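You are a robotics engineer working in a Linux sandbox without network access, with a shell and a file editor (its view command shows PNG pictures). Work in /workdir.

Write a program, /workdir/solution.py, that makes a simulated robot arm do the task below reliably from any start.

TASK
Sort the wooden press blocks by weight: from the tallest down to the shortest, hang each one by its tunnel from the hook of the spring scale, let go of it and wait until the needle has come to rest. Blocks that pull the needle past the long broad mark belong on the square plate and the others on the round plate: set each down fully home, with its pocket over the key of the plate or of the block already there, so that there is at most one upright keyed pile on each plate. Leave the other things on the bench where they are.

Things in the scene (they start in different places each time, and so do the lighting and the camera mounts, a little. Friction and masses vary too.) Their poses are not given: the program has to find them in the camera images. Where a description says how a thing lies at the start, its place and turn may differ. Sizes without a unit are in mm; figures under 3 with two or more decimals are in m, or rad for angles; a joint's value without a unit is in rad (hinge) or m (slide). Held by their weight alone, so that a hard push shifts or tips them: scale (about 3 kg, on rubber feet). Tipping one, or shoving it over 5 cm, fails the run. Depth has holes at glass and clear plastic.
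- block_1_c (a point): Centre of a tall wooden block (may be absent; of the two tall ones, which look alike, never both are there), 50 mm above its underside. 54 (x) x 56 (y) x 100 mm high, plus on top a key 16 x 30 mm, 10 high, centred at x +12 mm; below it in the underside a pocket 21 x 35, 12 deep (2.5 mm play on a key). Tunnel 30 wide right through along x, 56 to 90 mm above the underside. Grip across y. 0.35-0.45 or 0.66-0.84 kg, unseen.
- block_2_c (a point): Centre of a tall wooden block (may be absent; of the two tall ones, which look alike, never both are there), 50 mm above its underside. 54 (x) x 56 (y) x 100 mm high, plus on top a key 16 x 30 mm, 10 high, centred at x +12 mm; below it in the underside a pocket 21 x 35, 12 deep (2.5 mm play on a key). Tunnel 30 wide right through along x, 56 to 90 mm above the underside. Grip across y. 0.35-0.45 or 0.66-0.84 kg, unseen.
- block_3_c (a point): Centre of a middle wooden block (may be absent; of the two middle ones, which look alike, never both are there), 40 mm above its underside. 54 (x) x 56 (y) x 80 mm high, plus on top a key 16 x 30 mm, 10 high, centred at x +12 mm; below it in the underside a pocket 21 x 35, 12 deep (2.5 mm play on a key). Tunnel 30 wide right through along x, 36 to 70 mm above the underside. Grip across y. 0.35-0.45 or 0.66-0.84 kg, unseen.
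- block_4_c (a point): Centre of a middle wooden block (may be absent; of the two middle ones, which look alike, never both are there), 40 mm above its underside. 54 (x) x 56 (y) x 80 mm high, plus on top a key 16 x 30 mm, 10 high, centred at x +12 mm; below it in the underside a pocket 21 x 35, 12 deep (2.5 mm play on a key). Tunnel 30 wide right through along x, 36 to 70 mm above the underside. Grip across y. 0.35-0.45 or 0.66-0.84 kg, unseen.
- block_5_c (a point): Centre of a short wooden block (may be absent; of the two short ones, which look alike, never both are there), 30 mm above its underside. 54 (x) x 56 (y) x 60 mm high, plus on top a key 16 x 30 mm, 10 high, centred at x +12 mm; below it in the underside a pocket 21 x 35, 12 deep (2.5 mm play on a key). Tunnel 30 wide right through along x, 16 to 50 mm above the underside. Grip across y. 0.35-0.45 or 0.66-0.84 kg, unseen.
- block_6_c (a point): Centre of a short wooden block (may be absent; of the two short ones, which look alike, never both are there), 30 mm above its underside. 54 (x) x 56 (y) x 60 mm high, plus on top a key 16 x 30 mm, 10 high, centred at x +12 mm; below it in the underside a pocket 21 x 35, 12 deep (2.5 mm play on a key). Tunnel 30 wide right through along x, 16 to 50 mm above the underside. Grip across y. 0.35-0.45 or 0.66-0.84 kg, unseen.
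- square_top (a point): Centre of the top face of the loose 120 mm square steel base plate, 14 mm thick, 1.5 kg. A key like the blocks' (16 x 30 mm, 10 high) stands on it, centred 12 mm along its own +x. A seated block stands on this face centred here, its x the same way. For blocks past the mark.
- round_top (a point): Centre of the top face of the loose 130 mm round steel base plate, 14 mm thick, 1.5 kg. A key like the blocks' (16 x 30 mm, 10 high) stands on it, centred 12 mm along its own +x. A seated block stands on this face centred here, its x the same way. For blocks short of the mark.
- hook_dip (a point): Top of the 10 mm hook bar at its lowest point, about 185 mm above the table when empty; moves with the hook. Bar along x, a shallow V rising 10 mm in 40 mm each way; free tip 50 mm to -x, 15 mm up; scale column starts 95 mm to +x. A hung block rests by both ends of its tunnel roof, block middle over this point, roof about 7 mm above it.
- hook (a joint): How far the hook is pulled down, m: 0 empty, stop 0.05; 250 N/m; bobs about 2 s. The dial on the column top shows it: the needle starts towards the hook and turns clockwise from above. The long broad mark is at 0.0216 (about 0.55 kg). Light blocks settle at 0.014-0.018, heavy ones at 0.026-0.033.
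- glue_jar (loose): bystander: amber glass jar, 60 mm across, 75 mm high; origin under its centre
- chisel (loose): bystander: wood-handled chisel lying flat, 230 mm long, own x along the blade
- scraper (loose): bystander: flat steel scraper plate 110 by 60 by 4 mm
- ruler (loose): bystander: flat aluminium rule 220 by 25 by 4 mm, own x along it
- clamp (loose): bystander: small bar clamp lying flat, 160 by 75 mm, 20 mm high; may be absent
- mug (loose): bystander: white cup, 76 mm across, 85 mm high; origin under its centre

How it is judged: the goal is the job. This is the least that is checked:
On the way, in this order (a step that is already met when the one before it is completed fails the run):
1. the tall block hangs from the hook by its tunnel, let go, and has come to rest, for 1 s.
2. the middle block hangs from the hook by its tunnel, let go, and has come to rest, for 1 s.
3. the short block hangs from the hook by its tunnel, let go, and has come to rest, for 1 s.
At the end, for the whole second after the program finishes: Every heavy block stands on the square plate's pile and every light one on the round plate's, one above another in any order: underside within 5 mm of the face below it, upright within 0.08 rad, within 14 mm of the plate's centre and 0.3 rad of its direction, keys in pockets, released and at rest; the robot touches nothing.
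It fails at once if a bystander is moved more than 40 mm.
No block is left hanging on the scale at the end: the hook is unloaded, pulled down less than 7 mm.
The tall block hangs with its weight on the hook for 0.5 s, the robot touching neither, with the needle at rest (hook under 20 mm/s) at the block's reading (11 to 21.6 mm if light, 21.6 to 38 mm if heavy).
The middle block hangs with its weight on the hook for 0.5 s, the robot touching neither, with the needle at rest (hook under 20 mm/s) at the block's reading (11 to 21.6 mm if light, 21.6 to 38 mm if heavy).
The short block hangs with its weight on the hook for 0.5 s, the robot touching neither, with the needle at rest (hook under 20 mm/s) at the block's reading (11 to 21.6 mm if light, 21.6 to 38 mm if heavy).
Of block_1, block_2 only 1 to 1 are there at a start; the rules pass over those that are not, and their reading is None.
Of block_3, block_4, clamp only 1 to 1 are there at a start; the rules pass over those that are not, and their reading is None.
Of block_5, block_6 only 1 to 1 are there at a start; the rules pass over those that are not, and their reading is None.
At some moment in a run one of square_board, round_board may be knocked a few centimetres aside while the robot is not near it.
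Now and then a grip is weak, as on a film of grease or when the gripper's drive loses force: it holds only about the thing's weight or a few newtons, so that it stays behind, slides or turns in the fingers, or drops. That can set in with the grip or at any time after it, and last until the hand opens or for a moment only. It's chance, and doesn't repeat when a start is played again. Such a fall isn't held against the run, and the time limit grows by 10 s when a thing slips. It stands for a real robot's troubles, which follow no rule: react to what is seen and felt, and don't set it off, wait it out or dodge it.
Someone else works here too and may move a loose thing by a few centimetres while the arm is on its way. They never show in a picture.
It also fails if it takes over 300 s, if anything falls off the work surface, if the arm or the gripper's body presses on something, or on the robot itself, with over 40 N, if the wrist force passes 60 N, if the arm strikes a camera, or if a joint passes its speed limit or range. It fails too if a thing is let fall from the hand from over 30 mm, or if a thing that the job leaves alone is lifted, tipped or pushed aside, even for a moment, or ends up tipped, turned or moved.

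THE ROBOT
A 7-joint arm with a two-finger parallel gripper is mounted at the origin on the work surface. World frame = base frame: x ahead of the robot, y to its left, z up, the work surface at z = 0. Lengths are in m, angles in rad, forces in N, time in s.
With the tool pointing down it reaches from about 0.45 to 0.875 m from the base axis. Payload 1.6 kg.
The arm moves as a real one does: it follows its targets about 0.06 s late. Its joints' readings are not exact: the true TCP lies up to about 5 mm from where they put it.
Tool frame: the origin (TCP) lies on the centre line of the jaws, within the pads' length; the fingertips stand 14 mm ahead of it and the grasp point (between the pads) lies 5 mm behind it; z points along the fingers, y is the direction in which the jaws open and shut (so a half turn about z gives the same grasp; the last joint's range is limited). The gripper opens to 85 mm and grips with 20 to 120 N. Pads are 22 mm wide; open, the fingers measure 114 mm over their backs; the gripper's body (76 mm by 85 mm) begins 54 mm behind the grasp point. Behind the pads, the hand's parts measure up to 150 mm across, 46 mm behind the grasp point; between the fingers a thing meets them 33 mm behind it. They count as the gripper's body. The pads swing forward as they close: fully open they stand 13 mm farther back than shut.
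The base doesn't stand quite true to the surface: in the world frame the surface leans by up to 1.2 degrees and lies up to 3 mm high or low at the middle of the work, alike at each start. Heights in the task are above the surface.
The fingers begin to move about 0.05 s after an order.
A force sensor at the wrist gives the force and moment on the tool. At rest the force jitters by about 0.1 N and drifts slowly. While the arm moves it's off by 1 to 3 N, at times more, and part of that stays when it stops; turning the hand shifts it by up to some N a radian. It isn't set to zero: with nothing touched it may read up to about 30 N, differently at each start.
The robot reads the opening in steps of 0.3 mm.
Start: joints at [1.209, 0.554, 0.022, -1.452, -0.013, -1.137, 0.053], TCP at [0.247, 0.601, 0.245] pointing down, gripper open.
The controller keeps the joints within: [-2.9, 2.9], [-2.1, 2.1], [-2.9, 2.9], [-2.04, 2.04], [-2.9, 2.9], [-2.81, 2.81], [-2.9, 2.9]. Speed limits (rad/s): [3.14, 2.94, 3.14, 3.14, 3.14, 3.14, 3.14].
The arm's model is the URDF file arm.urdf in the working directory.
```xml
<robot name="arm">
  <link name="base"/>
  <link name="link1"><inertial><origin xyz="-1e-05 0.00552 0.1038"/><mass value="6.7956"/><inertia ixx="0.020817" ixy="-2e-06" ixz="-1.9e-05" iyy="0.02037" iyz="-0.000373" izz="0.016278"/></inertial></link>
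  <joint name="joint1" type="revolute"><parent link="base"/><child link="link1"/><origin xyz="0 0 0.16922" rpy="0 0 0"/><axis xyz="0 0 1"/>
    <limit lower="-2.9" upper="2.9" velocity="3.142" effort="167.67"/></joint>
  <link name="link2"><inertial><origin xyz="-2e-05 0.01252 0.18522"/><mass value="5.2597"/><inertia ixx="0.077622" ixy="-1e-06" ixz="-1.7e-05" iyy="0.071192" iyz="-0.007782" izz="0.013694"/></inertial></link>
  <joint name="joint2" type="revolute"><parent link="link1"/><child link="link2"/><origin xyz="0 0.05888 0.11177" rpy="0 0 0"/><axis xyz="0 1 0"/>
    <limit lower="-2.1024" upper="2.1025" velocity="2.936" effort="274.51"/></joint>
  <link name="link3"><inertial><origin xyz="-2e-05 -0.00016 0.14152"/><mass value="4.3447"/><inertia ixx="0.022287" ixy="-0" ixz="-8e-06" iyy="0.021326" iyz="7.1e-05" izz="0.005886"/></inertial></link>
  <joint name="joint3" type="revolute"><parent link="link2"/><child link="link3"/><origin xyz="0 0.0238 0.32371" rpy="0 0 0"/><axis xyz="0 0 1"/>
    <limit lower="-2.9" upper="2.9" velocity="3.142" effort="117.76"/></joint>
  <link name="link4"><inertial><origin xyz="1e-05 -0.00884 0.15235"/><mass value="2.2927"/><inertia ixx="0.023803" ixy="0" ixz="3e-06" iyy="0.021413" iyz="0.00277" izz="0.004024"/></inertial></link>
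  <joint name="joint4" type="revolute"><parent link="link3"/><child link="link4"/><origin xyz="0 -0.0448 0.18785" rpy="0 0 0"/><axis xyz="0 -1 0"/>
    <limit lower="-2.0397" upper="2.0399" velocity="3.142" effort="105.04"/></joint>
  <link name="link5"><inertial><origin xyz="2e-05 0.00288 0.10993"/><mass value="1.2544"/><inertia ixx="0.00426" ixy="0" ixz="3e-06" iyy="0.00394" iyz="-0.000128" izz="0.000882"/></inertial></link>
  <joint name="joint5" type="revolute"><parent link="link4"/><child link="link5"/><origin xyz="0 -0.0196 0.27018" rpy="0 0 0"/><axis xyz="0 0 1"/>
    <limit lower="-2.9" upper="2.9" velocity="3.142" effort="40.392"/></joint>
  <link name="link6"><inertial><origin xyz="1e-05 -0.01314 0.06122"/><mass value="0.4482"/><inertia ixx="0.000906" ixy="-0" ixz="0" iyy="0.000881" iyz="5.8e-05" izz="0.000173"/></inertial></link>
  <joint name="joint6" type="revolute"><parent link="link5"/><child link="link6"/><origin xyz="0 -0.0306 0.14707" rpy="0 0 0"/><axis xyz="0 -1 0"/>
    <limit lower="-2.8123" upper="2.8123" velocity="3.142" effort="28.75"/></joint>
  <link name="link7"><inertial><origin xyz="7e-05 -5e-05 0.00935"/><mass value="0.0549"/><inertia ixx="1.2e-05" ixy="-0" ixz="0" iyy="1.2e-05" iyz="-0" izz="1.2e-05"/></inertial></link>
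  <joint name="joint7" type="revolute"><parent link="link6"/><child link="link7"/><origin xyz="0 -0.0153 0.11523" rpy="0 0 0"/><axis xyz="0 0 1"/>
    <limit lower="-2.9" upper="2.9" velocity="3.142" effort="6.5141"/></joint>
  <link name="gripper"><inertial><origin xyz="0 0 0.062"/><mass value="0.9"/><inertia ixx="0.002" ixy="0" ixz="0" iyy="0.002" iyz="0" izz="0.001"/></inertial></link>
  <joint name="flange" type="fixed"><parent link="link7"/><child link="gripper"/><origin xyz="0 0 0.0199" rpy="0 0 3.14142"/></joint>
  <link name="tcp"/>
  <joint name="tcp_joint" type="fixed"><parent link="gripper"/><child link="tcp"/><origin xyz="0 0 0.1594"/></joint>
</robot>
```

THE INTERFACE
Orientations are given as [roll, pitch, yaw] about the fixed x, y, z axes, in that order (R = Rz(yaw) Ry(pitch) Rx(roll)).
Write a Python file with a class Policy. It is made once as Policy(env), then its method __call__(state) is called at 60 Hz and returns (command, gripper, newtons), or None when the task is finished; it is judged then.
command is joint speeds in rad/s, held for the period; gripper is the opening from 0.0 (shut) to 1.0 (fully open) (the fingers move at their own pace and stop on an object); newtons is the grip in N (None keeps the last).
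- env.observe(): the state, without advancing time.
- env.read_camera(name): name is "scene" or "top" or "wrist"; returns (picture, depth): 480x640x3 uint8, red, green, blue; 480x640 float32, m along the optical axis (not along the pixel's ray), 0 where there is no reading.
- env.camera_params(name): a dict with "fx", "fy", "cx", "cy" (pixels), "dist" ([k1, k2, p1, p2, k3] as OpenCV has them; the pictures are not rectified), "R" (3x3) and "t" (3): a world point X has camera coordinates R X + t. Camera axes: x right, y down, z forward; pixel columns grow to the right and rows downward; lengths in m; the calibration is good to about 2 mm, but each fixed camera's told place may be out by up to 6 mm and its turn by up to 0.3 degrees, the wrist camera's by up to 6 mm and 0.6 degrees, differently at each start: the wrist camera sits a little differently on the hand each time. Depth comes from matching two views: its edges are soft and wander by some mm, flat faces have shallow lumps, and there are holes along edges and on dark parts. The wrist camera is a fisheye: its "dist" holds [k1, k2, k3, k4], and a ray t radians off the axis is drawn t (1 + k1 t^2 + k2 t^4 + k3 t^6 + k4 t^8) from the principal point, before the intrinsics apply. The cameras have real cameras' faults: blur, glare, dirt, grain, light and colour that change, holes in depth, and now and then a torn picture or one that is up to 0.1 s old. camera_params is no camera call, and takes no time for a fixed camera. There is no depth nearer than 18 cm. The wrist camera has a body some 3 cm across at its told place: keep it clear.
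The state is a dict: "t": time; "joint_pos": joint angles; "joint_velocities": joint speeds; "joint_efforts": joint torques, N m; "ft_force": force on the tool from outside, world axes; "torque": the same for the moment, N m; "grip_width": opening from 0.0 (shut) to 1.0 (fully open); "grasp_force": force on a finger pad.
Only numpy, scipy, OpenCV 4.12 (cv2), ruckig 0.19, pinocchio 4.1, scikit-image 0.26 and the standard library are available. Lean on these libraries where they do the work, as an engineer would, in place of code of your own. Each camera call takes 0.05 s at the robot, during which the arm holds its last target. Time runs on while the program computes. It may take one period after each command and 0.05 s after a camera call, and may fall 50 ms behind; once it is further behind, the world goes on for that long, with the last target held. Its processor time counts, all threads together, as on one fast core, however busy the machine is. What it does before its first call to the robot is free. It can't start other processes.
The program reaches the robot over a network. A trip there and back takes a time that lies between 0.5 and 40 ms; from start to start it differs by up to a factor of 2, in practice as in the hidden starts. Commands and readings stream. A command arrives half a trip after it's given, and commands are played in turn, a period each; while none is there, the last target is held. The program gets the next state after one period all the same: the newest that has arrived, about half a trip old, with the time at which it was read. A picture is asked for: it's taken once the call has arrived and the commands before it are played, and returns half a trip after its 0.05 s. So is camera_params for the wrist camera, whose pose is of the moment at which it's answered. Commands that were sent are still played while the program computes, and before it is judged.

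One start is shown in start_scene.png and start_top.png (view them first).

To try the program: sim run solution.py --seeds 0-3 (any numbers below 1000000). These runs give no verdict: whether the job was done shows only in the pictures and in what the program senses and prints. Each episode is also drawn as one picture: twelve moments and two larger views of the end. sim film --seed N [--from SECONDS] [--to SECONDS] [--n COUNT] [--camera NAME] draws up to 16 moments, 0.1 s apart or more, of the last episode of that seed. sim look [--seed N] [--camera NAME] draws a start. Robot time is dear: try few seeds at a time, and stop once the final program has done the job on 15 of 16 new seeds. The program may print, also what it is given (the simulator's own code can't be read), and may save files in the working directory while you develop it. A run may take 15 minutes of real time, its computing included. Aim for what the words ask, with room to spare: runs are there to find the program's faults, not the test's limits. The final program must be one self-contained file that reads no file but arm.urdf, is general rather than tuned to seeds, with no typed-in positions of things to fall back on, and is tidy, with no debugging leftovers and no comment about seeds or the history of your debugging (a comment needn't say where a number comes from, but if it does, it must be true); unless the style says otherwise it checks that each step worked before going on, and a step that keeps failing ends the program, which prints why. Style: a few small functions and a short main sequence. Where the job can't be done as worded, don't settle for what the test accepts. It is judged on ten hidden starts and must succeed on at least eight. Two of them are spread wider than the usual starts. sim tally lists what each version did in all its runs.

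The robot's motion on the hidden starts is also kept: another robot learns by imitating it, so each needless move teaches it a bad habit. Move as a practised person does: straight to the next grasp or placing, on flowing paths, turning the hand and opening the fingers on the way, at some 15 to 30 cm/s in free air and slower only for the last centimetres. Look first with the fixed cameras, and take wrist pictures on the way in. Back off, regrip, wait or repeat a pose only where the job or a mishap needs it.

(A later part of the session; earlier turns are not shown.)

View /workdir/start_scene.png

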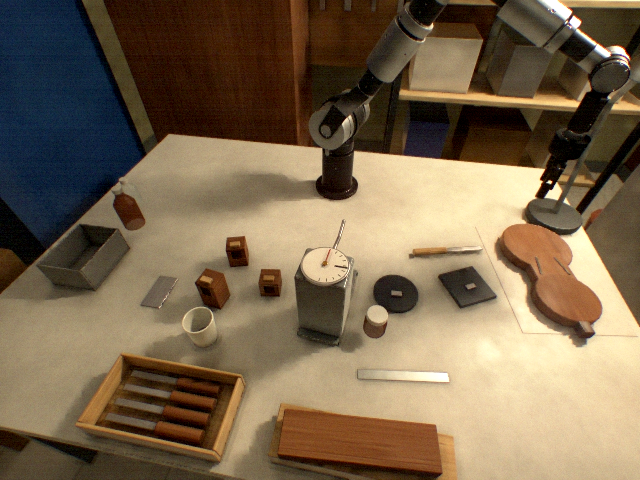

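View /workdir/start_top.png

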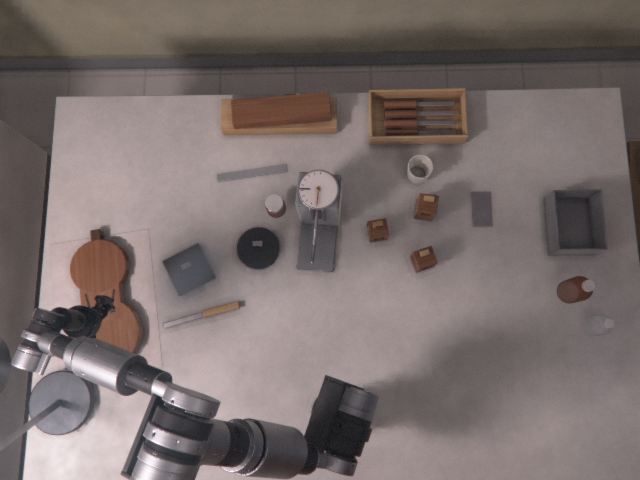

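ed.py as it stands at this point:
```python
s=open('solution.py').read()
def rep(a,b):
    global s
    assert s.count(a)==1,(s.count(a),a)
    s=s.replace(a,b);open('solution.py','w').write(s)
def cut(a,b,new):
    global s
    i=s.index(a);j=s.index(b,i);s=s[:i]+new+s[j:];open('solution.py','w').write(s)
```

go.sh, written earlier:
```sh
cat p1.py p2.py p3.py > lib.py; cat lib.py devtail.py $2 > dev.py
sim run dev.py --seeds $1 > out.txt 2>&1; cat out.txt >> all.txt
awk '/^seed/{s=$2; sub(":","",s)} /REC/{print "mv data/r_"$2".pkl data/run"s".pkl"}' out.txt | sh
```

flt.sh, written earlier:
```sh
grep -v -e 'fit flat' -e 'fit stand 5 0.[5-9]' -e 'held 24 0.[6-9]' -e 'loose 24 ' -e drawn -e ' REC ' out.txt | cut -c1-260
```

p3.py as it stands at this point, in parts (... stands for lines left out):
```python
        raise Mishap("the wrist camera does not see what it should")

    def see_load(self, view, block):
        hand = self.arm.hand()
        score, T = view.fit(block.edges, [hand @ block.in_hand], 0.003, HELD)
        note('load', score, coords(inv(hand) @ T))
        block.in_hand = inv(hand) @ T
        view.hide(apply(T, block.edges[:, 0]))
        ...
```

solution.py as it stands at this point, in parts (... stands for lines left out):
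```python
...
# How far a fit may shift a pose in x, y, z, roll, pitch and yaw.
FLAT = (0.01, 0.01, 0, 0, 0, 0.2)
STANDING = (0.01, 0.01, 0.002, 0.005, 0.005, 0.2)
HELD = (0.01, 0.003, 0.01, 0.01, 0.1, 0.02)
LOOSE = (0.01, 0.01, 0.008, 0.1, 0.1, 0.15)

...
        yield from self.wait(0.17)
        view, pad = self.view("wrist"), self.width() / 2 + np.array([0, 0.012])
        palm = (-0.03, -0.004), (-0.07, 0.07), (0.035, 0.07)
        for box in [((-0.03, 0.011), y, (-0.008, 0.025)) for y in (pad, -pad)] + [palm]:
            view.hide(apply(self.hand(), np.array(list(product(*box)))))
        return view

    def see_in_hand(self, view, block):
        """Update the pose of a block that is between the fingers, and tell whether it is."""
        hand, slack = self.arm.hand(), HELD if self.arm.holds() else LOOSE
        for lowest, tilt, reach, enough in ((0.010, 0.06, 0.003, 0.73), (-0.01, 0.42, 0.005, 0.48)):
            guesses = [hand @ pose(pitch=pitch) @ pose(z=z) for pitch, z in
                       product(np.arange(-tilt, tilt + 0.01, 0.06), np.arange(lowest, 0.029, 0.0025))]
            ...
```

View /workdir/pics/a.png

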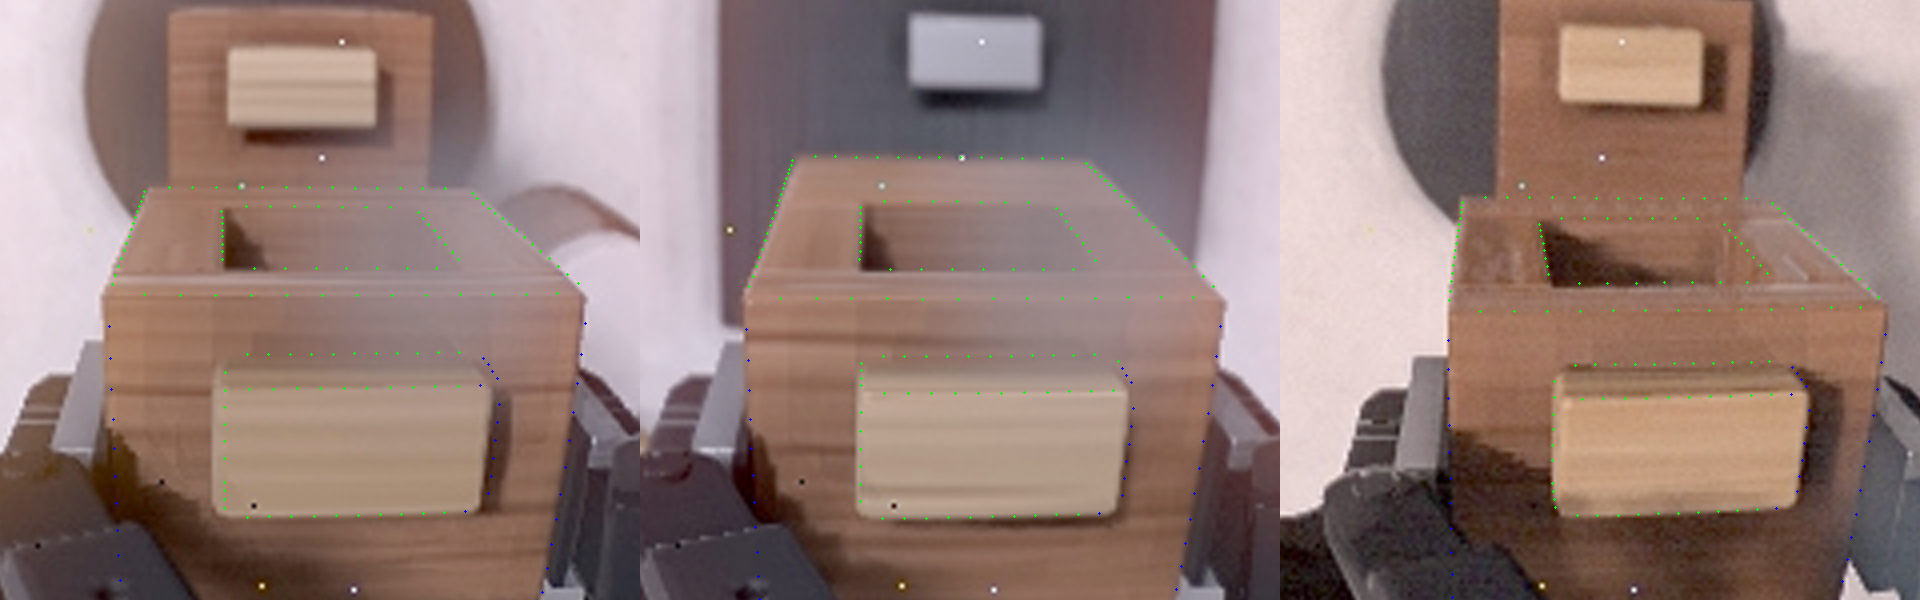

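```bash
cd /workdir; python3 - <<'E'
from ed import *
rep("HELD = (0.01, 0.003, 0.01, 0.01, 0.1, 0.02)","HELD = (0.01, 0.003, 0.01, 0.03, 0.1, 0.03)")
rep('''        hand, slack = self.arm.hand(), HELD if self.arm.holds() else LOOSE
''','''        hand = self.arm.hand()
        slack, least = (HELD, 0.4) if self.arm.holds() else (LOOSE, 0.47)
''')
rep("(0.010, 0.06, 0.003, 0.73), (-0.01, 0.42, 0.005, 0.48)","(0.010, 0.06, 0.003, 0.7), (-0.01, 0.42, 0.005, least)")
rep("(-0.008, 0.025)) for y","(-0.008, 0.015)) for y")
E
sed -i "s/-e drawn/-e '240 0.[6-9]' -e drawn/" flt.sh
time sh go.sh 20-27; sh flt.sh
```

```text
seed 20: stopped at 19.47 s: the arm or the gripper's body pressed on something with over 40 N (gripper body on block_1_c7) (19.47 s, 1.27 s of it while the program computed)
  peaks (forces smoothed over 0.04 s; joint_speed as a share of its limit): {'wrist_N': 9.02, 'joint_speed': 0.37}; upsets: ['block_1 was moved 26 mm at 3.4 s']
  printed:
    5.94 fit None 1 0.79 [ 0.0001 -0.0001 -0.      0.      0.      0.    ]
    11.59 fit None 1 0.8527 [-0.0001 -0.      0.      0.      0.      0.    ]
    11.69 fit None 1 0.8591 [-0.0003 -0.0001  0.      0.      0.      0.    ]
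    11.79 fit None 1 0.856 [-0.0002 -0.0001  0.      0.      0.      0.    ]
    11.89 fit None 1 0.8537 [-0.0002 -0.0001  0.      0.      0.      0.    ]
    11.99 fit None 1 0.8574 [-0.0002 -0.0001  0.      0.      0.      0.    ]
    12.09 fit None 1 0.8551 [-0.0002 -0.0001  0.      0.      0.      0.    ]
    12.20 fit None 1 0.856 [-0.0003 -0.0001  0.      0.      0.      0.    ]
    12.30 fit None 1 0.8544 [-0.0003 -0.0001  0.      0.      0.      0.    ]
    12.40 fit None 1 0.8566 [-0.0003 -0.0001  0.      0.      0.      0.    ]
    12.50 fit None 1 0.8558 [-0.0003 -0.0001  0.      0.      0.      0.    ]
    12.60 fit None 1 0.8552 [-0.0003 -0.0001  0.      0.      0.      0.    ]
    12.70 fit None 1 0.8573 [-0.0003 -0.0001  0.      0.      0.      0.    ]
    12.80 fit None 1 0.8544 [-0.0003 -0.0001  0.      0.      0.      0.    ]
    12.90 fit None 1 0.8565 [-0.0003 -0.0001  0.      0.      0.      0.    ]
    13.01 fit None 1 0.8559 [-0.0003 -0.0001  0.      0.      0.      0.    ]
    needle at 26.0 mm
    13.28 fit loose 240 0.5582 [ 0.0023  0.0001  0.0228 -0.0049  0.0207 -0.0045]
    13.76 fit None 1 0.8515 [-0.0003 -0.0001  0.      0.      0.      0.    ]
    17.94 SEAT [-0.0157  0.0009 -0.015   0.0251  0.204   0.0057]
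    100 mm block: the block is not fully home
    17.94 RECOVER 0.0729 0.0 [ 0.4949  0.1725  0.0987 -0.0151 -0.0267  0.5364]
    18.36 fit loose 240 0.4788 [ 0.0062 -0.0006 -0.0058  0.0354  0.1465 -0.0203]
    18.36 SEAT [-0.0093  0.0024 -0.0168  0.0321  0.1374 -0.0218]
seed 21: ran (34.58 s, 0.79 s of it while the program computed)
  peaks (forces smoothed over 0.04 s; joint_speed as a share of its limit): {'wrist_N': 11.76, 'joint_speed': 0.4}
  printed:
    5.13 fit None 1 0.8082 [-0.0001  0.      0.      0.      0.      0.    ]
    9.22 fit None 1 0.8504 [-0.0007  0.      0.      0.      0.      0.    ]
    9.32 fit None 1 0.8491 [-0.0007  0.      0.      0.      0.      0.    ]
    9.43 fit None 1 0.852 [-0.0008  0.      0.      0.      0.      0.    ]
    9.53 fit None 1 0.8526 [-0.0007  0.      0.      0.      0.      0.    ]
    9.62 fit None 1 0.8523 [-0.0008  0.0001  0.      0.      0.      0.    ]
    9.72 fit None 1 0.8522 [-0.0008  0.0001  0.      0.      0.      0.    ]
    9.82 fit None 1 0.8547 [-0.0008  0.      0.      0.      0.      0.    ]
    9.93 fit None 1 0.8537 [-0.0008  0.0001  0.      0.      0.      0.    ]
    10.03 fit None 1 0.8538 [-0.0008  0.0001  0.      0.      0.      0.    ]
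    10.12 fit None 1 0.8545 [-0.0008  0.0001  0.      0.      0.      0.    ]
    10.23 fit None 1 0.8531 [-0.0008  0.0001  0.      0.      0.      0.    ]
    10.33 fit None 1 0.8526 [-0.0009  0.0001  0.      0.      0.      0.    ]
    10.43 fit None 1 0.8525 [-0.0009  0.0001  0.      0.      0.      0.    ]
    10.53 fit None 1 0.853 [-0.0008  0.      0.      0.      0.      0.    ]
    needle at 14.3 mm
    11.29 fit None 1 0.8555 [-0.0008  0.0001  0.      0.      0.      0.    ]
    16.02 SEAT [ 0.0006 -0.0008  0.0011 -0.0159 -0.0043 -0.003 ]
    20.96 fit None 1 0.807 [-0.0001  0.      0.      0.      0.      0.    ]
    25.95 fit None 1 0.8528 [-0.0008  0.0001  0.      0.      0.      0.    ]
    26.05 fit None 1 0.853 [-0.0008  0.0001  0.      0.      0.      0.    ]
    26.15 fit None 1 0.857 [-0.0008  0.0001  0.      0.      0.      0.    ]
    26.25 fit None 1 0.854 [-0.0008  0.0001  0.      0.      0.      0.    ]
    26.35 fit None 1 0.854 [-0.0008  0.0001  0.      0.      0.      0.    ]
    26.45 fit None 1 0.8545 [-0.0008  0.0001  0.      0.      0.      0.    ]
    26.55 fit None 1 0.8564 [-0.0009  0.0001  0.      0.      0.      0.    ]
    26.65 fit None 1 0.8562 [-0.0008  0.0001  0.      0.      0.      0.    ]
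    26.75 fit None 1 0.855 [-0.0008  0.0001  0.      0.      0.      0.    ]
    26.85 fit None 1 0.8546 [-0.0008  0.0001  0.      0.      0.      0.    ]
    26.95 fit None 1 0.8559 [-0.0009  0.0001  0.      0.      0.      0.    ]
    27.06 fit None 1 0.8562 [-0.0008  0.0002  0.      0.      0.      0.    ]
    27.16 fit None 1 0.8548 [-0.001   0.0002  0.      0.      0.      0.    ]
    27.26 fit None 1 0.8547 [-0.001   0.0002  0.      0.      0.      0.    ]
    needle at 28.9 mm
    28.02 fit None 1 0.8589 [-0.0008  0.0002  0.      0.      0.      0.    ]
    32.51 SEAT [-0.     -0.0002  0.0022 -0.0149  0.003   0.009 ]
seed 22: ran (51.14 s, 0.63 s of it while the program computed)
  peaks (forces smoothed over 0.04 s; joint_speed as a share of its limit): {'wrist_N': 10.9, 'joint_speed': 0.32}
  printed:
    5.55 fit None 1 0.6796 [-0.0031  0.0007  0.0001 -0.     -0.      0.    ]
    9.77 fit None 1 0.6554 [-0.0021 -0.0005  0.     -0.     -0.      0.    ]
    9.87 fit None 1 0.6561 [-0.0021 -0.0006  0.     -0.     -0.      0.    ]
    9.97 fit None 1 0.6584 [-0.0022 -0.0004  0.     -0.     -0.      0.    ]
    10.07 fit None 1 0.6575 [-0.0022 -0.0004  0.     -0.     -0.      0.    ]
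    10.17 fit None 1 0.6609 [-0.002  -0.0005  0.     -0.     -0.      0.    ]
    10.28 fit None 1 0.6608 [-0.002  -0.0005  0.     -0.     -0.      0.    ]
    10.38 fit None 1 0.6611 [-0.0021 -0.0004  0.     -0.     -0.      0.    ]
    10.47 fit None 1 0.6635 [-0.0021 -0.0003 -0.     -0.     -0.      0.    ]
    10.57 fit None 1 0.6625 [-0.002  -0.0005  0.     -0.     -0.      0.    ]
    10.68 fit None 1 0.6632 [-0.0021 -0.0004  0.     -0.     -0.      0.    ]
    10.78 fit None 1 0.6603 [-0.0021 -0.0005  0.     -0.     -0.      0.    ]
    10.88 fit None 1 0.6638 [-0.0019 -0.0005  0.     -0.     -0.      0.    ]
    10.98 fit None 1 0.6627 [-0.002  -0.0003  0.     -0.     -0.      0.    ]
    11.08 fit None 1 0.664 [-0.002  -0.0004 -0.     -0.     -0.      0.    ]
    11.18 fit None 1 0.6627 [-0.0021 -0.0003  0.     -0.     -0.      0.    ]
    11.28 fit None 1 0.6623 [-0.0021 -0.0003  0.     -0.     -0.      0.    ]
    needle at 29.7 mm
    11.90 fit None 1 0.662 [-0.002  -0.0005  0.     -0.     -0.      0.    ]
    16.32 SEAT [ 0.0004 -0.0005  0.0016 -0.006  -0.0149  0.0017]
    20.24 fit None 1 0.5609 [-0.003   0.0003  0.0001 -0.     -0.      0.    ]
    24.38 fit None 1 0.66 [-0.0022 -0.0006  0.     -0.     -0.      0.    ]
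    24.48 fit None 1 0.6606 [-0.0023 -0.0003  0.     -0.     -0.      0.    ]
    24.57 fit None 1 0.6602 [-0.0022 -0.0004  0.     -0.     -0.      0.    ]
    24.68 fit None 1 0.6624 [-0.0022 -0.0004  0.     -0.     -0.      0.    ]
    24.78 fit None 1 0.6627 [-0.0022 -0.0003  0.     -0.     -0.      0.    ]
    24.88 fit None 1 0.663 [-0.0022 -0.0005 -0.     -0.     -0.      0.    ]
    24.98 fit None 1 0.6633 [-0.0023 -0.0005  0.     -0.     -0.      0.    ]
    25.08 fit None 1 0.664 [-0.0022 -0.0002  0.     -0.     -0.      0.    ]
    25.18 fit None 1 0.6644 [-0.0022 -0.0003  0.     -0.     -0.      0.    ]
    25.28 fit None 1 0.6642 [-0.0022 -0.0004  0.     -0.     -0.      0.    ]
    25.38 fit None 1 0.6643 [-0.0022 -0.0004  0.     -0.     -0.      0.    ]
    25.48 fit None 1 0.6622 [-0.0022 -0.0005  0.     -0.     -0.      0.    ]
    25.59 fit None 1 0.663 [-0.0022 -0.0004  0.     -0.     -0.      0.    ]
    25.69 fit None 1 0.6649 [-0.0021 -0.0004 -0.     -0.     -0.      0.    ]
    needle at 14.6 mm
    26.31 fit None 1 0.6597 [-0.0022 -0.0007 -0.     -0.     -0.      0.    ]
    31.82 SEAT [ 0.0004 -0.0004  0.0019 -0.0064  0.0012  0.0042]
    37.15 fit None 1 0.6168 [ 0.0026  0.0029 -0.0001 -0.     -0.      0.    ]
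    41.58 fit None 1 0.6555 [-0.0023 -0.0005  0.     -0.     -0.      0.    ]
    41.68 fit None 1 0.6604 [-0.0022 -0.0003  0.     -0.     -0.      0.    ]
    41.78 fit None 1 0.6703 [-0.0022 -0.0005  0.     -0.     -0.      0.    ]
    41.88 fit None 1 0.6655 [-0.0022 -0.0007  0.     -0.     -0.      0.    ]
    41.98 fit None 1 0.6617 [-0.0022 -0.0003  0.     -0.     -0.      0.    ]
    42.08 fit None 1 0.6655 [-0.0022 -0.0004  0.     -0.     -0.      0.    ]
    42.19 fit None 1 0.6645 [-0.0022 -0.0003  0.     -0.     -0.      0.    ]
    42.29 fit None 1 0.6636 [-0.0022 -0.0004 -0.     -0.     -0.      0.    ]
    42.39 fit None 1 0.6654 [-0.0022 -0.0004  0.     -0.     -0.      0.    ]
    42.49 fit None 1 0.6636 [-0.0021 -0.0003 -0.     -0.     -0.      0.    ]
    42.59 fit None 1 0.6644 [-0.0021 -0.0006  0.     -0.     -0.      0.    ]
    42.69 fit None 1 0.6633 [-0.0021 -0.0007 -0.     -0.     -0.      0.    ]
    42.79 fit None 1 0.6648 [-0.0021 -0.0007  0.     -0.     -0.      0.    ]
    42.90 fit None 1 0.6651 [-0.0021 -0.0007  0.     -0.     -0.      0.    ]
    needle at 16.0 mm
    43.52 fit None 1 0.6628 [-0.0023 -0.0005 -0.     -0.     -0.      0.    ]
    49.02 SEAT [ 0.0026  0.0008 -0.0011  0.0116 -0.0475 -0.0121]
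seed 23: ran (49.24 s, 0.77 s of it while the program computed)
  peaks (forces smoothed over 0.04 s; joint_speed as a share of its limit): {'wrist_N': 12.91, 'joint_speed': 0.34}; upsets: ['scale was moved 27 mm at 2.6 s', 'round_board knocked at 36.3 s']
  printed:
    5.25 fit None 1 0.7918 [ 0.0189  0.0195 -0.0004  0.      0.      0.    ]
    9.07 fit None 1 0.7928 [ 0.0005 -0.0005  0.      0.      0.      0.    ]
    9.18 fit None 1 0.7993 [ 0.0004 -0.0004 -0.      0.      0.      0.    ]
    9.28 fit None 1 0.8031 [ 0.0004 -0.0004 -0.      0.      0.      0.    ]
    9.38 fit None 1 0.808 [ 0.0003 -0.0003  0.      0.      0.      0.    ]
    9.47 fit None 1 0.8144 [ 0.0003 -0.0002  0.      0.      0.      0.    ]
    9.57 fit None 1 0.8169 [ 0.0003 -0.0002 -0.      0.      0.      0.    ]
    9.68 fit None 1 0.811 [ 0.0003 -0.0003 -0.      0.      0.      0.    ]
    9.78 fit None 1 0.8072 [ 0.0003 -0.0003  0.      0.      0.      0.    ]
    9.88 fit None 1 0.8083 [ 0.0003 -0.0003  0.      0.      0.      0.    ]
    9.97 fit None 1 0.8112 [ 0.0003 -0.0003 -0.      0.      0.      0.    ]
    10.07 fit None 1 0.8167 [ 0.0003 -0.0003  0.      0.      0.      0.    ]
    10.18 fit None 1 0.8126 [ 0.0003 -0.0003 -0.      0.      0.      0.    ]
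    10.28 fit None 1 0.8088 [ 0.0003 -0.0003  0.      0.      0.      0.    ]
    10.38 fit None 1 0.8074 [ 0.0003 -0.0003  0.      0.      0.      0.    ]
    needle at 13.1 mm
    11.00 fit None 1 0.8058 [ 0.0003 -0.0003  0.      0.      0.      0.    ]
    15.15 SEAT [ 0.0006 -0.0007  0.0003 -0.0068 -0.0031  0.0068]
    19.52 fit None 1 0.776 [ 0.0003 -0.     -0.      0.      0.      0.    ]
    24.62 fit None 1 0.8132 [ 0.0004 -0.0002  0.      0.      0.      0.    ]
    24.72 fit None 1 0.8006 [ 0.0005 -0.0004 -0.      0.      0.      0.    ]
    24.82 fit None 1 0.8096 [ 0.0004 -0.0003  0.      0.      0.      0.    ]
    24.92 fit None 1 0.809 [ 0.0004 -0.0003 -0.      0.      0.      0.    ]
    25.02 fit None 1 0.8126 [ 0.0004 -0.0003 -0.      0.      0.      0.    ]
    25.12 fit None 1 0.8072 [ 0.0005 -0.0004  0.      0.      0.      0.    ]
    25.22 fit None 1 0.8149 [ 0.0004 -0.0003  0.      0.      0.      0.    ]
    25.32 fit None 1 0.8085 [ 0.0004 -0.0003  0.      0.      0.      0.    ]
    25.43 fit None 1 0.8106 [ 0.0004 -0.0003 -0.      0.      0.      0.    ]
    25.52 fit None 1 0.8108 [ 0.0004 -0.0003  0.      0.      0.      0.    ]
    25.62 fit None 1 0.8147 [ 0.0004 -0.0003  0.      0.      0.      0.    ]
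    25.73 fit None 1 0.815 [ 0.0004 -0.0003  0.      0.      0.      0.    ]
    25.82 fit None 1 0.8084 [ 0.0004 -0.0003 -0.      0.      0.      0.    ]
    25.93 fit None 1 0.8088 [ 0.0004 -0.0003 -0.      0.      0.      0.    ]
    26.02 fit None 1 0.8117 [ 0.0004 -0.0003 -0.      0.      0.      0.    ]
    needle at 28.3 mm
    26.64 fit None 1 0.8119 [ 0.0004 -0.0003 -0.      0.      0.      0.    ]
    31.74 SEAT [ 0.0006 -0.0005  0.0001 -0.0108  0.0055  0.0017]
    36.59 fit None 1 0.7971 [0.     0.0001 0.     0.     0.     0.    ]
    41.12 fit None 1 0.8005 [ 0.0004 -0.0004  0.      0.      0.      0.    ]
    41.22 fit None 1 0.8101 [ 0.0003 -0.0002 -0.      0.      0.      0.    ]
    41.32 fit None 1 0.8009 [ 0.0004 -0.0004  0.      0.      0.      0.    ]
    41.42 fit None 1 0.8084 [ 0.0004 -0.0003  0.      0.      0.      0.    ]
    41.52 fit None 1 0.8138 [ 0.0003 -0.0003 -0.      0.      0.      0.    ]
    41.62 fit None 1 0.8129 [ 0.0004 -0.0003  0.      0.      0.      0.    ]
    41.72 fit None 1 0.8117 [ 0.0003 -0.0003 -0.      0.      0.      0.    ]
    41.82 fit None 1 0.8069 [ 0.0004 -0.0003  0.      0.      0.      0.    ]
    41.92 fit None 1 0.8086 [ 0.0003 -0.0003 -0.      0.      0.      0.    ]
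    42.02 fit None 1 0.8134 [ 0.0003 -0.0003  0.      0.      0.      0.    ]
    42.12 fit None 1 0.8139 [ 0.0003 -0.0002 -0.      0.      0.      0.    ]
    42.22 fit None 1 0.8118 [ 0.0003 -0.0003  0.      0.      0.      0.    ]
    42.32 fit None 1 0.8093 [ 0.0003 -0.0003  0.      0.      0.      0.    ]
    42.42 fit None 1 0.807 [ 0.0003 -0.0003 -0.      0.      0.      0.    ]
    needle at 15.7 mm
    43.04 fit None 1 0.8093 [ 0.0003 -0.0003  0.      0.      0.      0.    ]
    60 mm block: the grip gave way
    46.71 RECOVER 0.0551 37.6711 [ 0.5055  0.1462  0.1553  0.0041 -0.0401 -0.0902]
    47.06 SEAT [ 0.     -0.0001 -0.0005 -0.003   0.0033 -0.0078]
seed 24: ran (37.61 s, 0.65 s of it while the program computed)
  peaks (forces smoothed over 0.04 s; joint_speed as a share of its limit): {'wrist_N': 13.73, 'joint_speed': 0.4}; upsets: ['scale was moved 35 mm at 2.8 s']
  printed:
    5.67 fit None 1 0.7973 [-0.0315 -0.0126  0.0006  0.      0.      0.    ]
    100 mm block: the grip gave way
    6.72 RECOVER 0.0544 90.0892 [ 0.5034 -0.1234  0.163  -0.0052  0.0435  0.227 ]
    9.68 fit None 1 0.8074 [-0.0001 -0.0007 -0.      0.      0.      0.    ]
    13.53 fit None 1 0.8763 [-0.0005  0.0001  0.      0.      0.      0.    ]
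    13.63 fit None 1 0.8715 [-0.0005  0.     -0.      0.      0.      0.    ]
    13.73 fit None 1 0.8691 [-0.0005  0.      0.      0.      0.      0.    ]
    13.83 fit None 1 0.8722 [-0.0005  0.     -0.      0.      0.      0.    ]
    13.93 fit None 1 0.8754 [-0.0005  0.     -0.      0.      0.      0.    ]
    14.03 fit None 1 0.876 [-0.0005  0.      0.      0.      0.      0.    ]
    14.14 fit None 1 0.8728 [-0.0005  0.     -0.      0.      0.      0.    ]
    14.24 fit None 1 0.8689 [-0.0005  0.     -0.      0.      0.      0.    ]
    14.34 fit None 1 0.8709 [-0.0005  0.     -0.      0.      0.      0.    ]
    14.44 fit None 1 0.8768 [-0.0005  0.     -0.      0.      0.      0.    ]
    14.54 fit None 1 0.8747 [-0.0005  0.     -0.      0.      0.      0.    ]
    14.64 fit None 1 0.8735 [-0.0005  0.      0.      0.      0.      0.    ]
    14.74 fit None 1 0.8689 [-0.0005  0.     -0.      0.      0.      0.    ]
    14.84 fit None 1 0.871 [-0.0005  0.      0.      0.      0.      0.    ]
    needle at 13.7 mm
    15.46 fit None 1 0.8723 [-0.0006 -0.     -0.      0.      0.      0.    ]
    19.78 SEAT [-0.0001  0.0006  0.0004  0.0064 -0.0162 -0.0076]
    23.72 fit None 1 0.8227 [-0.0002  0.0001 -0.      0.      0.      0.    ]
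    28.18 fit None 1 0.8756 [-0.0006  0.0002 -0.      0.      0.      0.    ]
    28.28 fit None 1 0.8746 [-0.0006  0.0002 -0.      0.      0.      0.    ]
    28.38 fit None 1 0.8765 [-0.0005  0.0002 -0.      0.      0.      0.    ]
    28.48 fit None 1 0.8791 [-0.0006  0.0001  0.      0.      0.      0.    ]
    28.58 fit None 1 0.8801 [-0.0006  0.0002  0.      0.      0.      0.    ]
    28.69 fit None 1 0.8772 [-0.0006  0.0001 -0.      0.      0.      0.    ]
    28.79 fit None 1 0.873 [-0.0006  0.0001  0.      0.      0.      0.    ]
    28.89 fit None 1 0.8754 [-0.0006  0.0001 -0.      0.      0.      0.    ]
    28.99 fit None 1 0.8788 [-0.0006  0.0001 -0.      0.      0.      0.    ]
    29.09 fit None 1 0.8802 [-0.0006  0.0002 -0.      0.      0.      0.    ]
    29.19 fit None 1 0.8758 [-0.0006  0.0001 -0.      0.      0.      0.    ]
    29.29 fit None 1 0.874 [-0.0006  0.0001 -0.      0.      0.      0.    ]
    29.39 fit None 1 0.8731 [-0.0006  0.0001 -0.      0.      0.      0.    ]
    29.49 fit None 1 0.8782 [-0.0006  0.0001 -0.      0.      0.      0.    ]
    29.59 fit None 1 0.8793 [-0.0006  0.0001  0.      0.      0.      0.    ]
    needle at 26.0 mm
    30.22 fit None 1 0.8788 [-0.0007  0.0001  0.      0.      0.      0.    ]
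    35.53 SEAT [ 0.001   0.0003  0.0012 -0.0047 -0.0145 -0.0023]
seed 25: ran (36.38 s, 0.72 s of it while the program computed)
  peaks (forces smoothed over 0.04 s; joint_speed as a share of its limit): {'wrist_N': 11.17, 'joint_speed': 0.35}
  printed:
    5.83 fit None 1 0.6475 [-0.0001 -0.0001  0.      0.      0.      0.    ]
    10.33 fit None 1 0.8389 [ 0.0017  0.0017 -0.0001  0.      0.      0.    ]
    10.43 fit None 1 0.8457 [ 0.0019  0.0018 -0.0001  0.      0.      0.    ]
    10.53 fit None 1 0.8419 [ 0.0019  0.0018 -0.0001  0.      0.      0.    ]
    10.63 fit None 1 0.8419 [ 0.0019  0.0017 -0.0001  0.      0.      0.    ]
    10.73 fit None 1 0.8388 [ 0.0019  0.0018 -0.0001  0.      0.      0.    ]
    10.83 fit None 1 0.8392 [ 0.0019  0.0017 -0.0001  0.      0.      0.    ]
    10.94 fit None 1 0.8395 [ 0.0019  0.0017 -0.0001  0.      0.      0.    ]
    11.04 fit None 1 0.8383 [ 0.0018  0.0016 -0.0001  0.      0.      0.    ]
    11.14 fit None 1 0.8406 [ 0.002   0.0018 -0.0001  0.      0.      0.    ]
    11.24 fit None 1 0.8364 [ 0.0019  0.0017 -0.0001  0.      0.      0.    ]
    11.34 fit None 1 0.8371 [ 0.0019  0.0017 -0.0001  0.      0.      0.    ]
    11.44 fit None 1 0.8389 [ 0.0019  0.0017 -0.0001  0.      0.      0.    ]
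    11.54 fit None 1 0.8358 [ 0.0019  0.0017 -0.0001  0.      0.      0.    ]
    11.64 fit None 1 0.8363 [ 0.0018  0.0016 -0.0001  0.      0.      0.    ]
    11.75 fit None 1 0.8349 [ 0.0018  0.0017 -0.0001  0.      0.      0.    ]
    11.85 fit None 1 0.8348 [ 0.0019  0.0017 -0.0001  0.      0.      0.    ]
    needle at 29.4 mm
    12.47 fit None 1 0.8229 [ 0.0018  0.0016 -0.0001  0.      0.      0.    ]
    18.10 SEAT [ 0.0006  0.0002 -0.      0.0112 -0.0162 -0.0006]
    23.08 fit None 1 0.5819 [-0.0004  0.     -0.      0.      0.      0.    ]
    27.46 fit None 1 0.8151 [ 0.0014  0.0015 -0.0001  0.      0.      0.    ]
    27.56 fit None 1 0.8124 [ 0.0015  0.0015 -0.0001  0.      0.      0.    ]
    27.66 fit None 1 0.8112 [ 0.0015  0.0015 -0.0001  0.      0.      0.    ]
    27.76 fit None 1 0.8104 [ 0.0014  0.0014 -0.0001  0.      0.      0.    ]
    27.86 fit None 1 0.8084 [ 0.0015  0.0015 -0.0001  0.      0.      0.    ]
    27.96 fit None 1 0.8096 [ 0.0014  0.0014 -0.0001  0.      0.      0.    ]
    28.06 fit None 1 0.8087 [ 0.0015  0.0015 -0.0001  0.      0.      0.    ]
    28.17 fit None 1 0.813 [ 0.0014  0.0014 -0.0001  0.      0.      0.    ]
    28.27 fit None 1 0.8071 [ 0.0014  0.0015 -0.0001  0.      0.      0.    ]
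    28.37 fit None 1 0.8077 [ 0.0014  0.0015 -0.0001  0.      0.      0.    ]
    28.47 fit None 1 0.81 [ 0.0014  0.0015 -0.0001  0.      0.      0.    ]
    28.57 fit None 1 0.8093 [ 0.0014  0.0014 -0.0001  0.      0.      0.    ]
    28.67 fit None 1 0.8089 [ 0.0014  0.0015 -0.0001  0.      0.      0.    ]
    28.77 fit None 1 0.8117 [ 0.0015  0.0015 -0.0001  0.      0.      0.    ]
    needle at 14.6 mm
    29.59 fit None 1 0.8046 [ 0.0014  0.0014 -0.0001  0.      0.      0.    ]
    34.29 SEAT [ 0.0002  0.0002  0.0014  0.0036 -0.0083  0.0103]
seed 26: ran (34.35 s, 0.8 s of it while the program computed)
  peaks (forces smoothed over 0.04 s; joint_speed as a share of its limit): {'wrist_N': 12.5, 'joint_speed': 0.37}
  printed:
    5.36 fit None 1 0.7453 [ 0.0002 -0.0001  0.     -0.     -0.      0.    ]
    9.83 fit None 1 0.8007 [-0.0009 -0.0001  0.     -0.     -0.      0.    ]
    9.93 fit None 1 0.8037 [-0.0009 -0.0001  0.     -0.     -0.      0.    ]
    10.03 fit None 1 0.802 [-0.0009 -0.0002  0.     -0.     -0.      0.    ]
    10.13 fit None 1 0.8017 [-0.0009 -0.0001  0.     -0.     -0.      0.    ]
    10.23 fit None 1 0.8033 [-0.001  -0.0002 -0.     -0.     -0.      0.    ]
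    10.33 fit None 1 0.8027 [-0.0009 -0.0002  0.     -0.     -0.      0.    ]
    10.43 fit None 1 0.8043 [-0.0009 -0.0002  0.     -0.     -0.      0.    ]
    10.53 fit None 1 0.8037 [-0.001  -0.0002 -0.     -0.     -0.      0.    ]
    10.63 fit None 1 0.8025 [-0.0009 -0.0002  0.     -0.     -0.      0.    ]
    10.73 fit None 1 0.803 [-0.001  -0.0002  0.     -0.     -0.      0.    ]
    10.83 fit None 1 0.8042 [-0.001  -0.0002 -0.     -0.     -0.      0.    ]
    10.93 fit None 1 0.8025 [-0.0009 -0.0002  0.     -0.     -0.      0.    ]
    11.04 fit None 1 0.805 [-0.001  -0.0002  0.     -0.     -0.      0.    ]
    11.14 fit None 1 0.804 [-0.0009 -0.0002  0.     -0.     -0.      0.    ]
    needle at 30.9 mm
    11.76 fit None 1 0.8098 [-0.001  -0.0002  0.     -0.     -0.      0.    ]
    100 mm block: the grip gave way
    11.91 RECOVER 0.0551 44.8546 [ 0.4834  0.0714  0.1479  0.0074 -0.0264  0.0795]
    12.93 fit None 1 0.8131 [-0.001  -0.0002  0.     -0.     -0.      0.    ]
    17.46 SEAT [ 0.0001  0.      0.0009  0.0013 -0.0049  0.0053]
    21.49 fit None 1 0.7585 [ 0.0004 -0.0003  0.     -0.     -0.      0.    ]
    25.94 fit None 1 0.8012 [-0.0007 -0.0001  0.     -0.     -0.      0.    ]
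    26.05 fit None 1 0.8044 [-0.0008 -0.0001  0.     -0.     -0.      0.    ]
    26.15 fit None 1 0.8023 [-0.0009 -0.0002  0.     -0.     -0.      0.    ]
    26.25 fit None 1 0.8037 [-0.0008 -0.0001  0.     -0.     -0.      0.    ]
    26.35 fit None 1 0.8041 [-0.0008 -0.0001  0.     -0.     -0.      0.    ]
    26.45 fit None 1 0.8035 [-0.0009 -0.0002  0.     -0.     -0.      0.    ]
    26.55 fit None 1 0.8038 [-0.0009 -0.0002  0.     -0.     -0.      0.    ]
    26.65 fit None 1 0.8039 [-0.0009 -0.0002 -0.     -0.     -0.      0.    ]
    26.75 fit None 1 0.8036 [-0.0009 -0.0002  0.     -0.     -0.      0.    ]
    26.85 fit None 1 0.8036 [-0.0009 -0.0002  0.     -0.     -0.      0.    ]
    26.95 fit None 1 0.8039 [-0.0009 -0.0002 -0.     -0.     -0.      0.    ]
    27.05 fit None 1 0.8058 [-0.0009 -0.0002  0.     -0.     -0.      0.    ]
    27.15 fit None 1 0.8023 [-0.0009 -0.0002  0.     -0.     -0.      0.    ]
    27.26 fit None 1 0.8035 [-0.0009 -0.0002  0.     -0.     -0.      0.    ]
    needle at 26.3 mm
    27.88 fit None 1 0.8093 [-0.0009 -0.0002  0.     -0.     -0.      0.    ]
    32.26 SEAT [-0.0003 -0.0001 -0.0007  0.0003  0.0054  0.0054]
seed 27: ran (47.24 s, 0.68 s of it while the program computed)
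  peaks (forces smoothed over 0.04 s; joint_speed as a share of its limit): {'wrist_N': 15.53, 'joint_speed': 0.45}; upsets: ['scale was moved 32 mm at 2.6 s']
  printed:
    5.69 fit None 1 0.762 [-0.0269  0.0167  0.0005  0.      0.      0.    ]
    10.12 fit None 1 0.8314 [-0.0009  0.0002 -0.      0.      0.      0.    ]
    10.22 fit None 1 0.8309 [-0.0008  0.0002  0.      0.      0.      0.    ]
    10.32 fit None 1 0.8365 [-0.0009  0.0003 -0.      0.      0.      0.    ]
    10.43 fit None 1 0.842 [-0.0009  0.0003 -0.      0.      0.      0.    ]
    10.53 fit None 1 0.8379 [-0.0009  0.0003  0.      0.      0.      0.    ]
    10.62 fit None 1 0.8392 [-0.0009  0.0003  0.      0.      0.      0.    ]
    10.72 fit None 1 0.8405 [-0.001   0.0003 -0.      0.      0.      0.    ]
    10.82 fit None 1 0.8396 [-0.0009  0.0003 -0.      0.      0.      0.    ]
    10.93 fit None 1 0.8407 [-0.0009  0.0003 -0.      0.      0.      0.    ]
    11.03 fit None 1 0.8391 [-0.001   0.0003 -0.      0.      0.      0.    ]
    11.13 fit None 1 0.841 [-0.001   0.0003 -0.      0.      0.      0.    ]
    11.23 fit None 1 0.8402 [-0.001   0.0003 -0.      0.      0.      0.    ]
    11.33 fit None 1 0.8401 [-0.001   0.0003 -0.      0.      0.      0.    ]
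    11.43 fit None 1 0.8412 [-0.001   0.0003  0.      0.      0.      0.    ]
    needle at 14.9 mm
    12.05 fit None 1 0.8419 [-0.0009  0.0003  0.      0.      0.      0.    ]
    16.07 SEAT [ 0.0002 -0.0005  0.0022 -0.0052 -0.0092  0.0137]
    19.52 fit None 1 0.8617 [-0.0013  0.0005 -0.      0.      0.      0.    ]
    23.54 fit None 1 0.8572 [-0.0017  0.0004 -0.      0.      0.      0.    ]
    23.64 fit None 1 0.8525 [-0.0017  0.0003 -0.      0.      0.      0.    ]
    23.74 fit None 1 0.8564 [-0.0017  0.0004 -0.      0.      0.      0.    ]
    23.84 fit None 1 0.8607 [-0.0017  0.0003 -0.      0.      0.      0.    ]
    23.94 fit None 1 0.86 [-0.0017  0.0003 -0.      0.      0.      0.    ]
    24.04 fit None 1 0.8607 [-0.0017  0.0003 -0.      0.      0.      0.    ]
    24.15 fit None 1 0.8609 [-0.0017  0.0003  0.      0.      0.      0.    ]
    24.25 fit None 1 0.862 [-0.0017  0.0004  0.      0.      0.      0.    ]
    24.35 fit None 1 0.86 [-0.0017  0.0003 -0.      0.      0.      0.    ]
    24.45 fit None 1 0.8604 [-0.0017  0.0003  0.      0.      0.      0.    ]
    24.55 fit None 1 0.861 [-0.0017  0.0003 -0.      0.      0.      0.    ]
    24.65 fit None 1 0.8602 [-0.0017  0.0003  0.      0.      0.      0.    ]
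    24.75 fit None 1 0.8611 [-0.0017  0.0003  0.      0.      0.      0.    ]
    24.85 fit None 1 0.8617 [-0.0017  0.0003 -0.      0.      0.      0.    ]
    needle at 15.1 mm
    25.48 fit None 1 0.8621 [-0.0016  0.0004  0.      0.      0.      0.    ]
    29.32 SEAT [ 0.0015  0.0004 -0.0001  0.004  -0.0233 -0.0048]
    33.39 fit None 1 0.8584 [-0.0014  0.0002 -0.      0.      0.      0.    ]
    38.27 fit None 1 0.8545 [-0.0019  0.0001  0.      0.      0.      0.    ]
    38.38 fit None 1 0.8582 [-0.0018  0.0001 -0.      0.      0.      0.    ]
    38.48 fit None 1 0.8612 [-0.0018  0.0001  0.      0.      0.      0.    ]
    38.58 fit None 1 0.8599 [-0.0018  0.0001 -0.      0.      0.      0.    ]
    38.68 fit None 1 0.8663 [-0.0018  0.0001 -0.      0.      0.      0.    ]
    38.78 fit None 1 0.8638 [-0.0018  0.0002  0.      0.      0.      0.    ]
    38.88 fit None 1 0.8641 [-0.0018  0.0002  0.      0.      0.      0.    ]
    38.98 fit None 1 0.8654 [-0.0018  0.0001  0.      0.      0.      0.    ]
    39.08 fit None 1 0.8666 [-0.0018  0.0001 -0.      0.      0.      0.    ]
    39.18 fit None 1 0.8637 [-0.0018  0.0001  0.      0.      0.      0.    ]
    39.28 fit None 1 0.8668 [-0.0018  0.0001 -0.      0.      0.      0.    ]
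    39.38 fit None 1 0.8669 [-0.0018  0.0001  0.      0.      0.      0.    ]
    39.48 fit None 1 0.8659 [-0.0018  0.0001 -0.      0.      0.      0.    ]
    39.59 fit None 1 0.8663 [-0.0018  0.0001 -0.      0.      0.      0.    ]
    needle at 26.0 mm
    40.21 fit None 1 0.861 [-0.0017  0.0002 -0.      0.      0.      0.    ]
    45.11 SEAT [ 0.0006 -0.001   0.0014 -0.012  -0.0094  0.0117]
8 run
mv: cannot stat 'data/r_283313.pkl': No such file or directory

real	5m30.279s
user	0m0.069s
sys	0m0.069s
```

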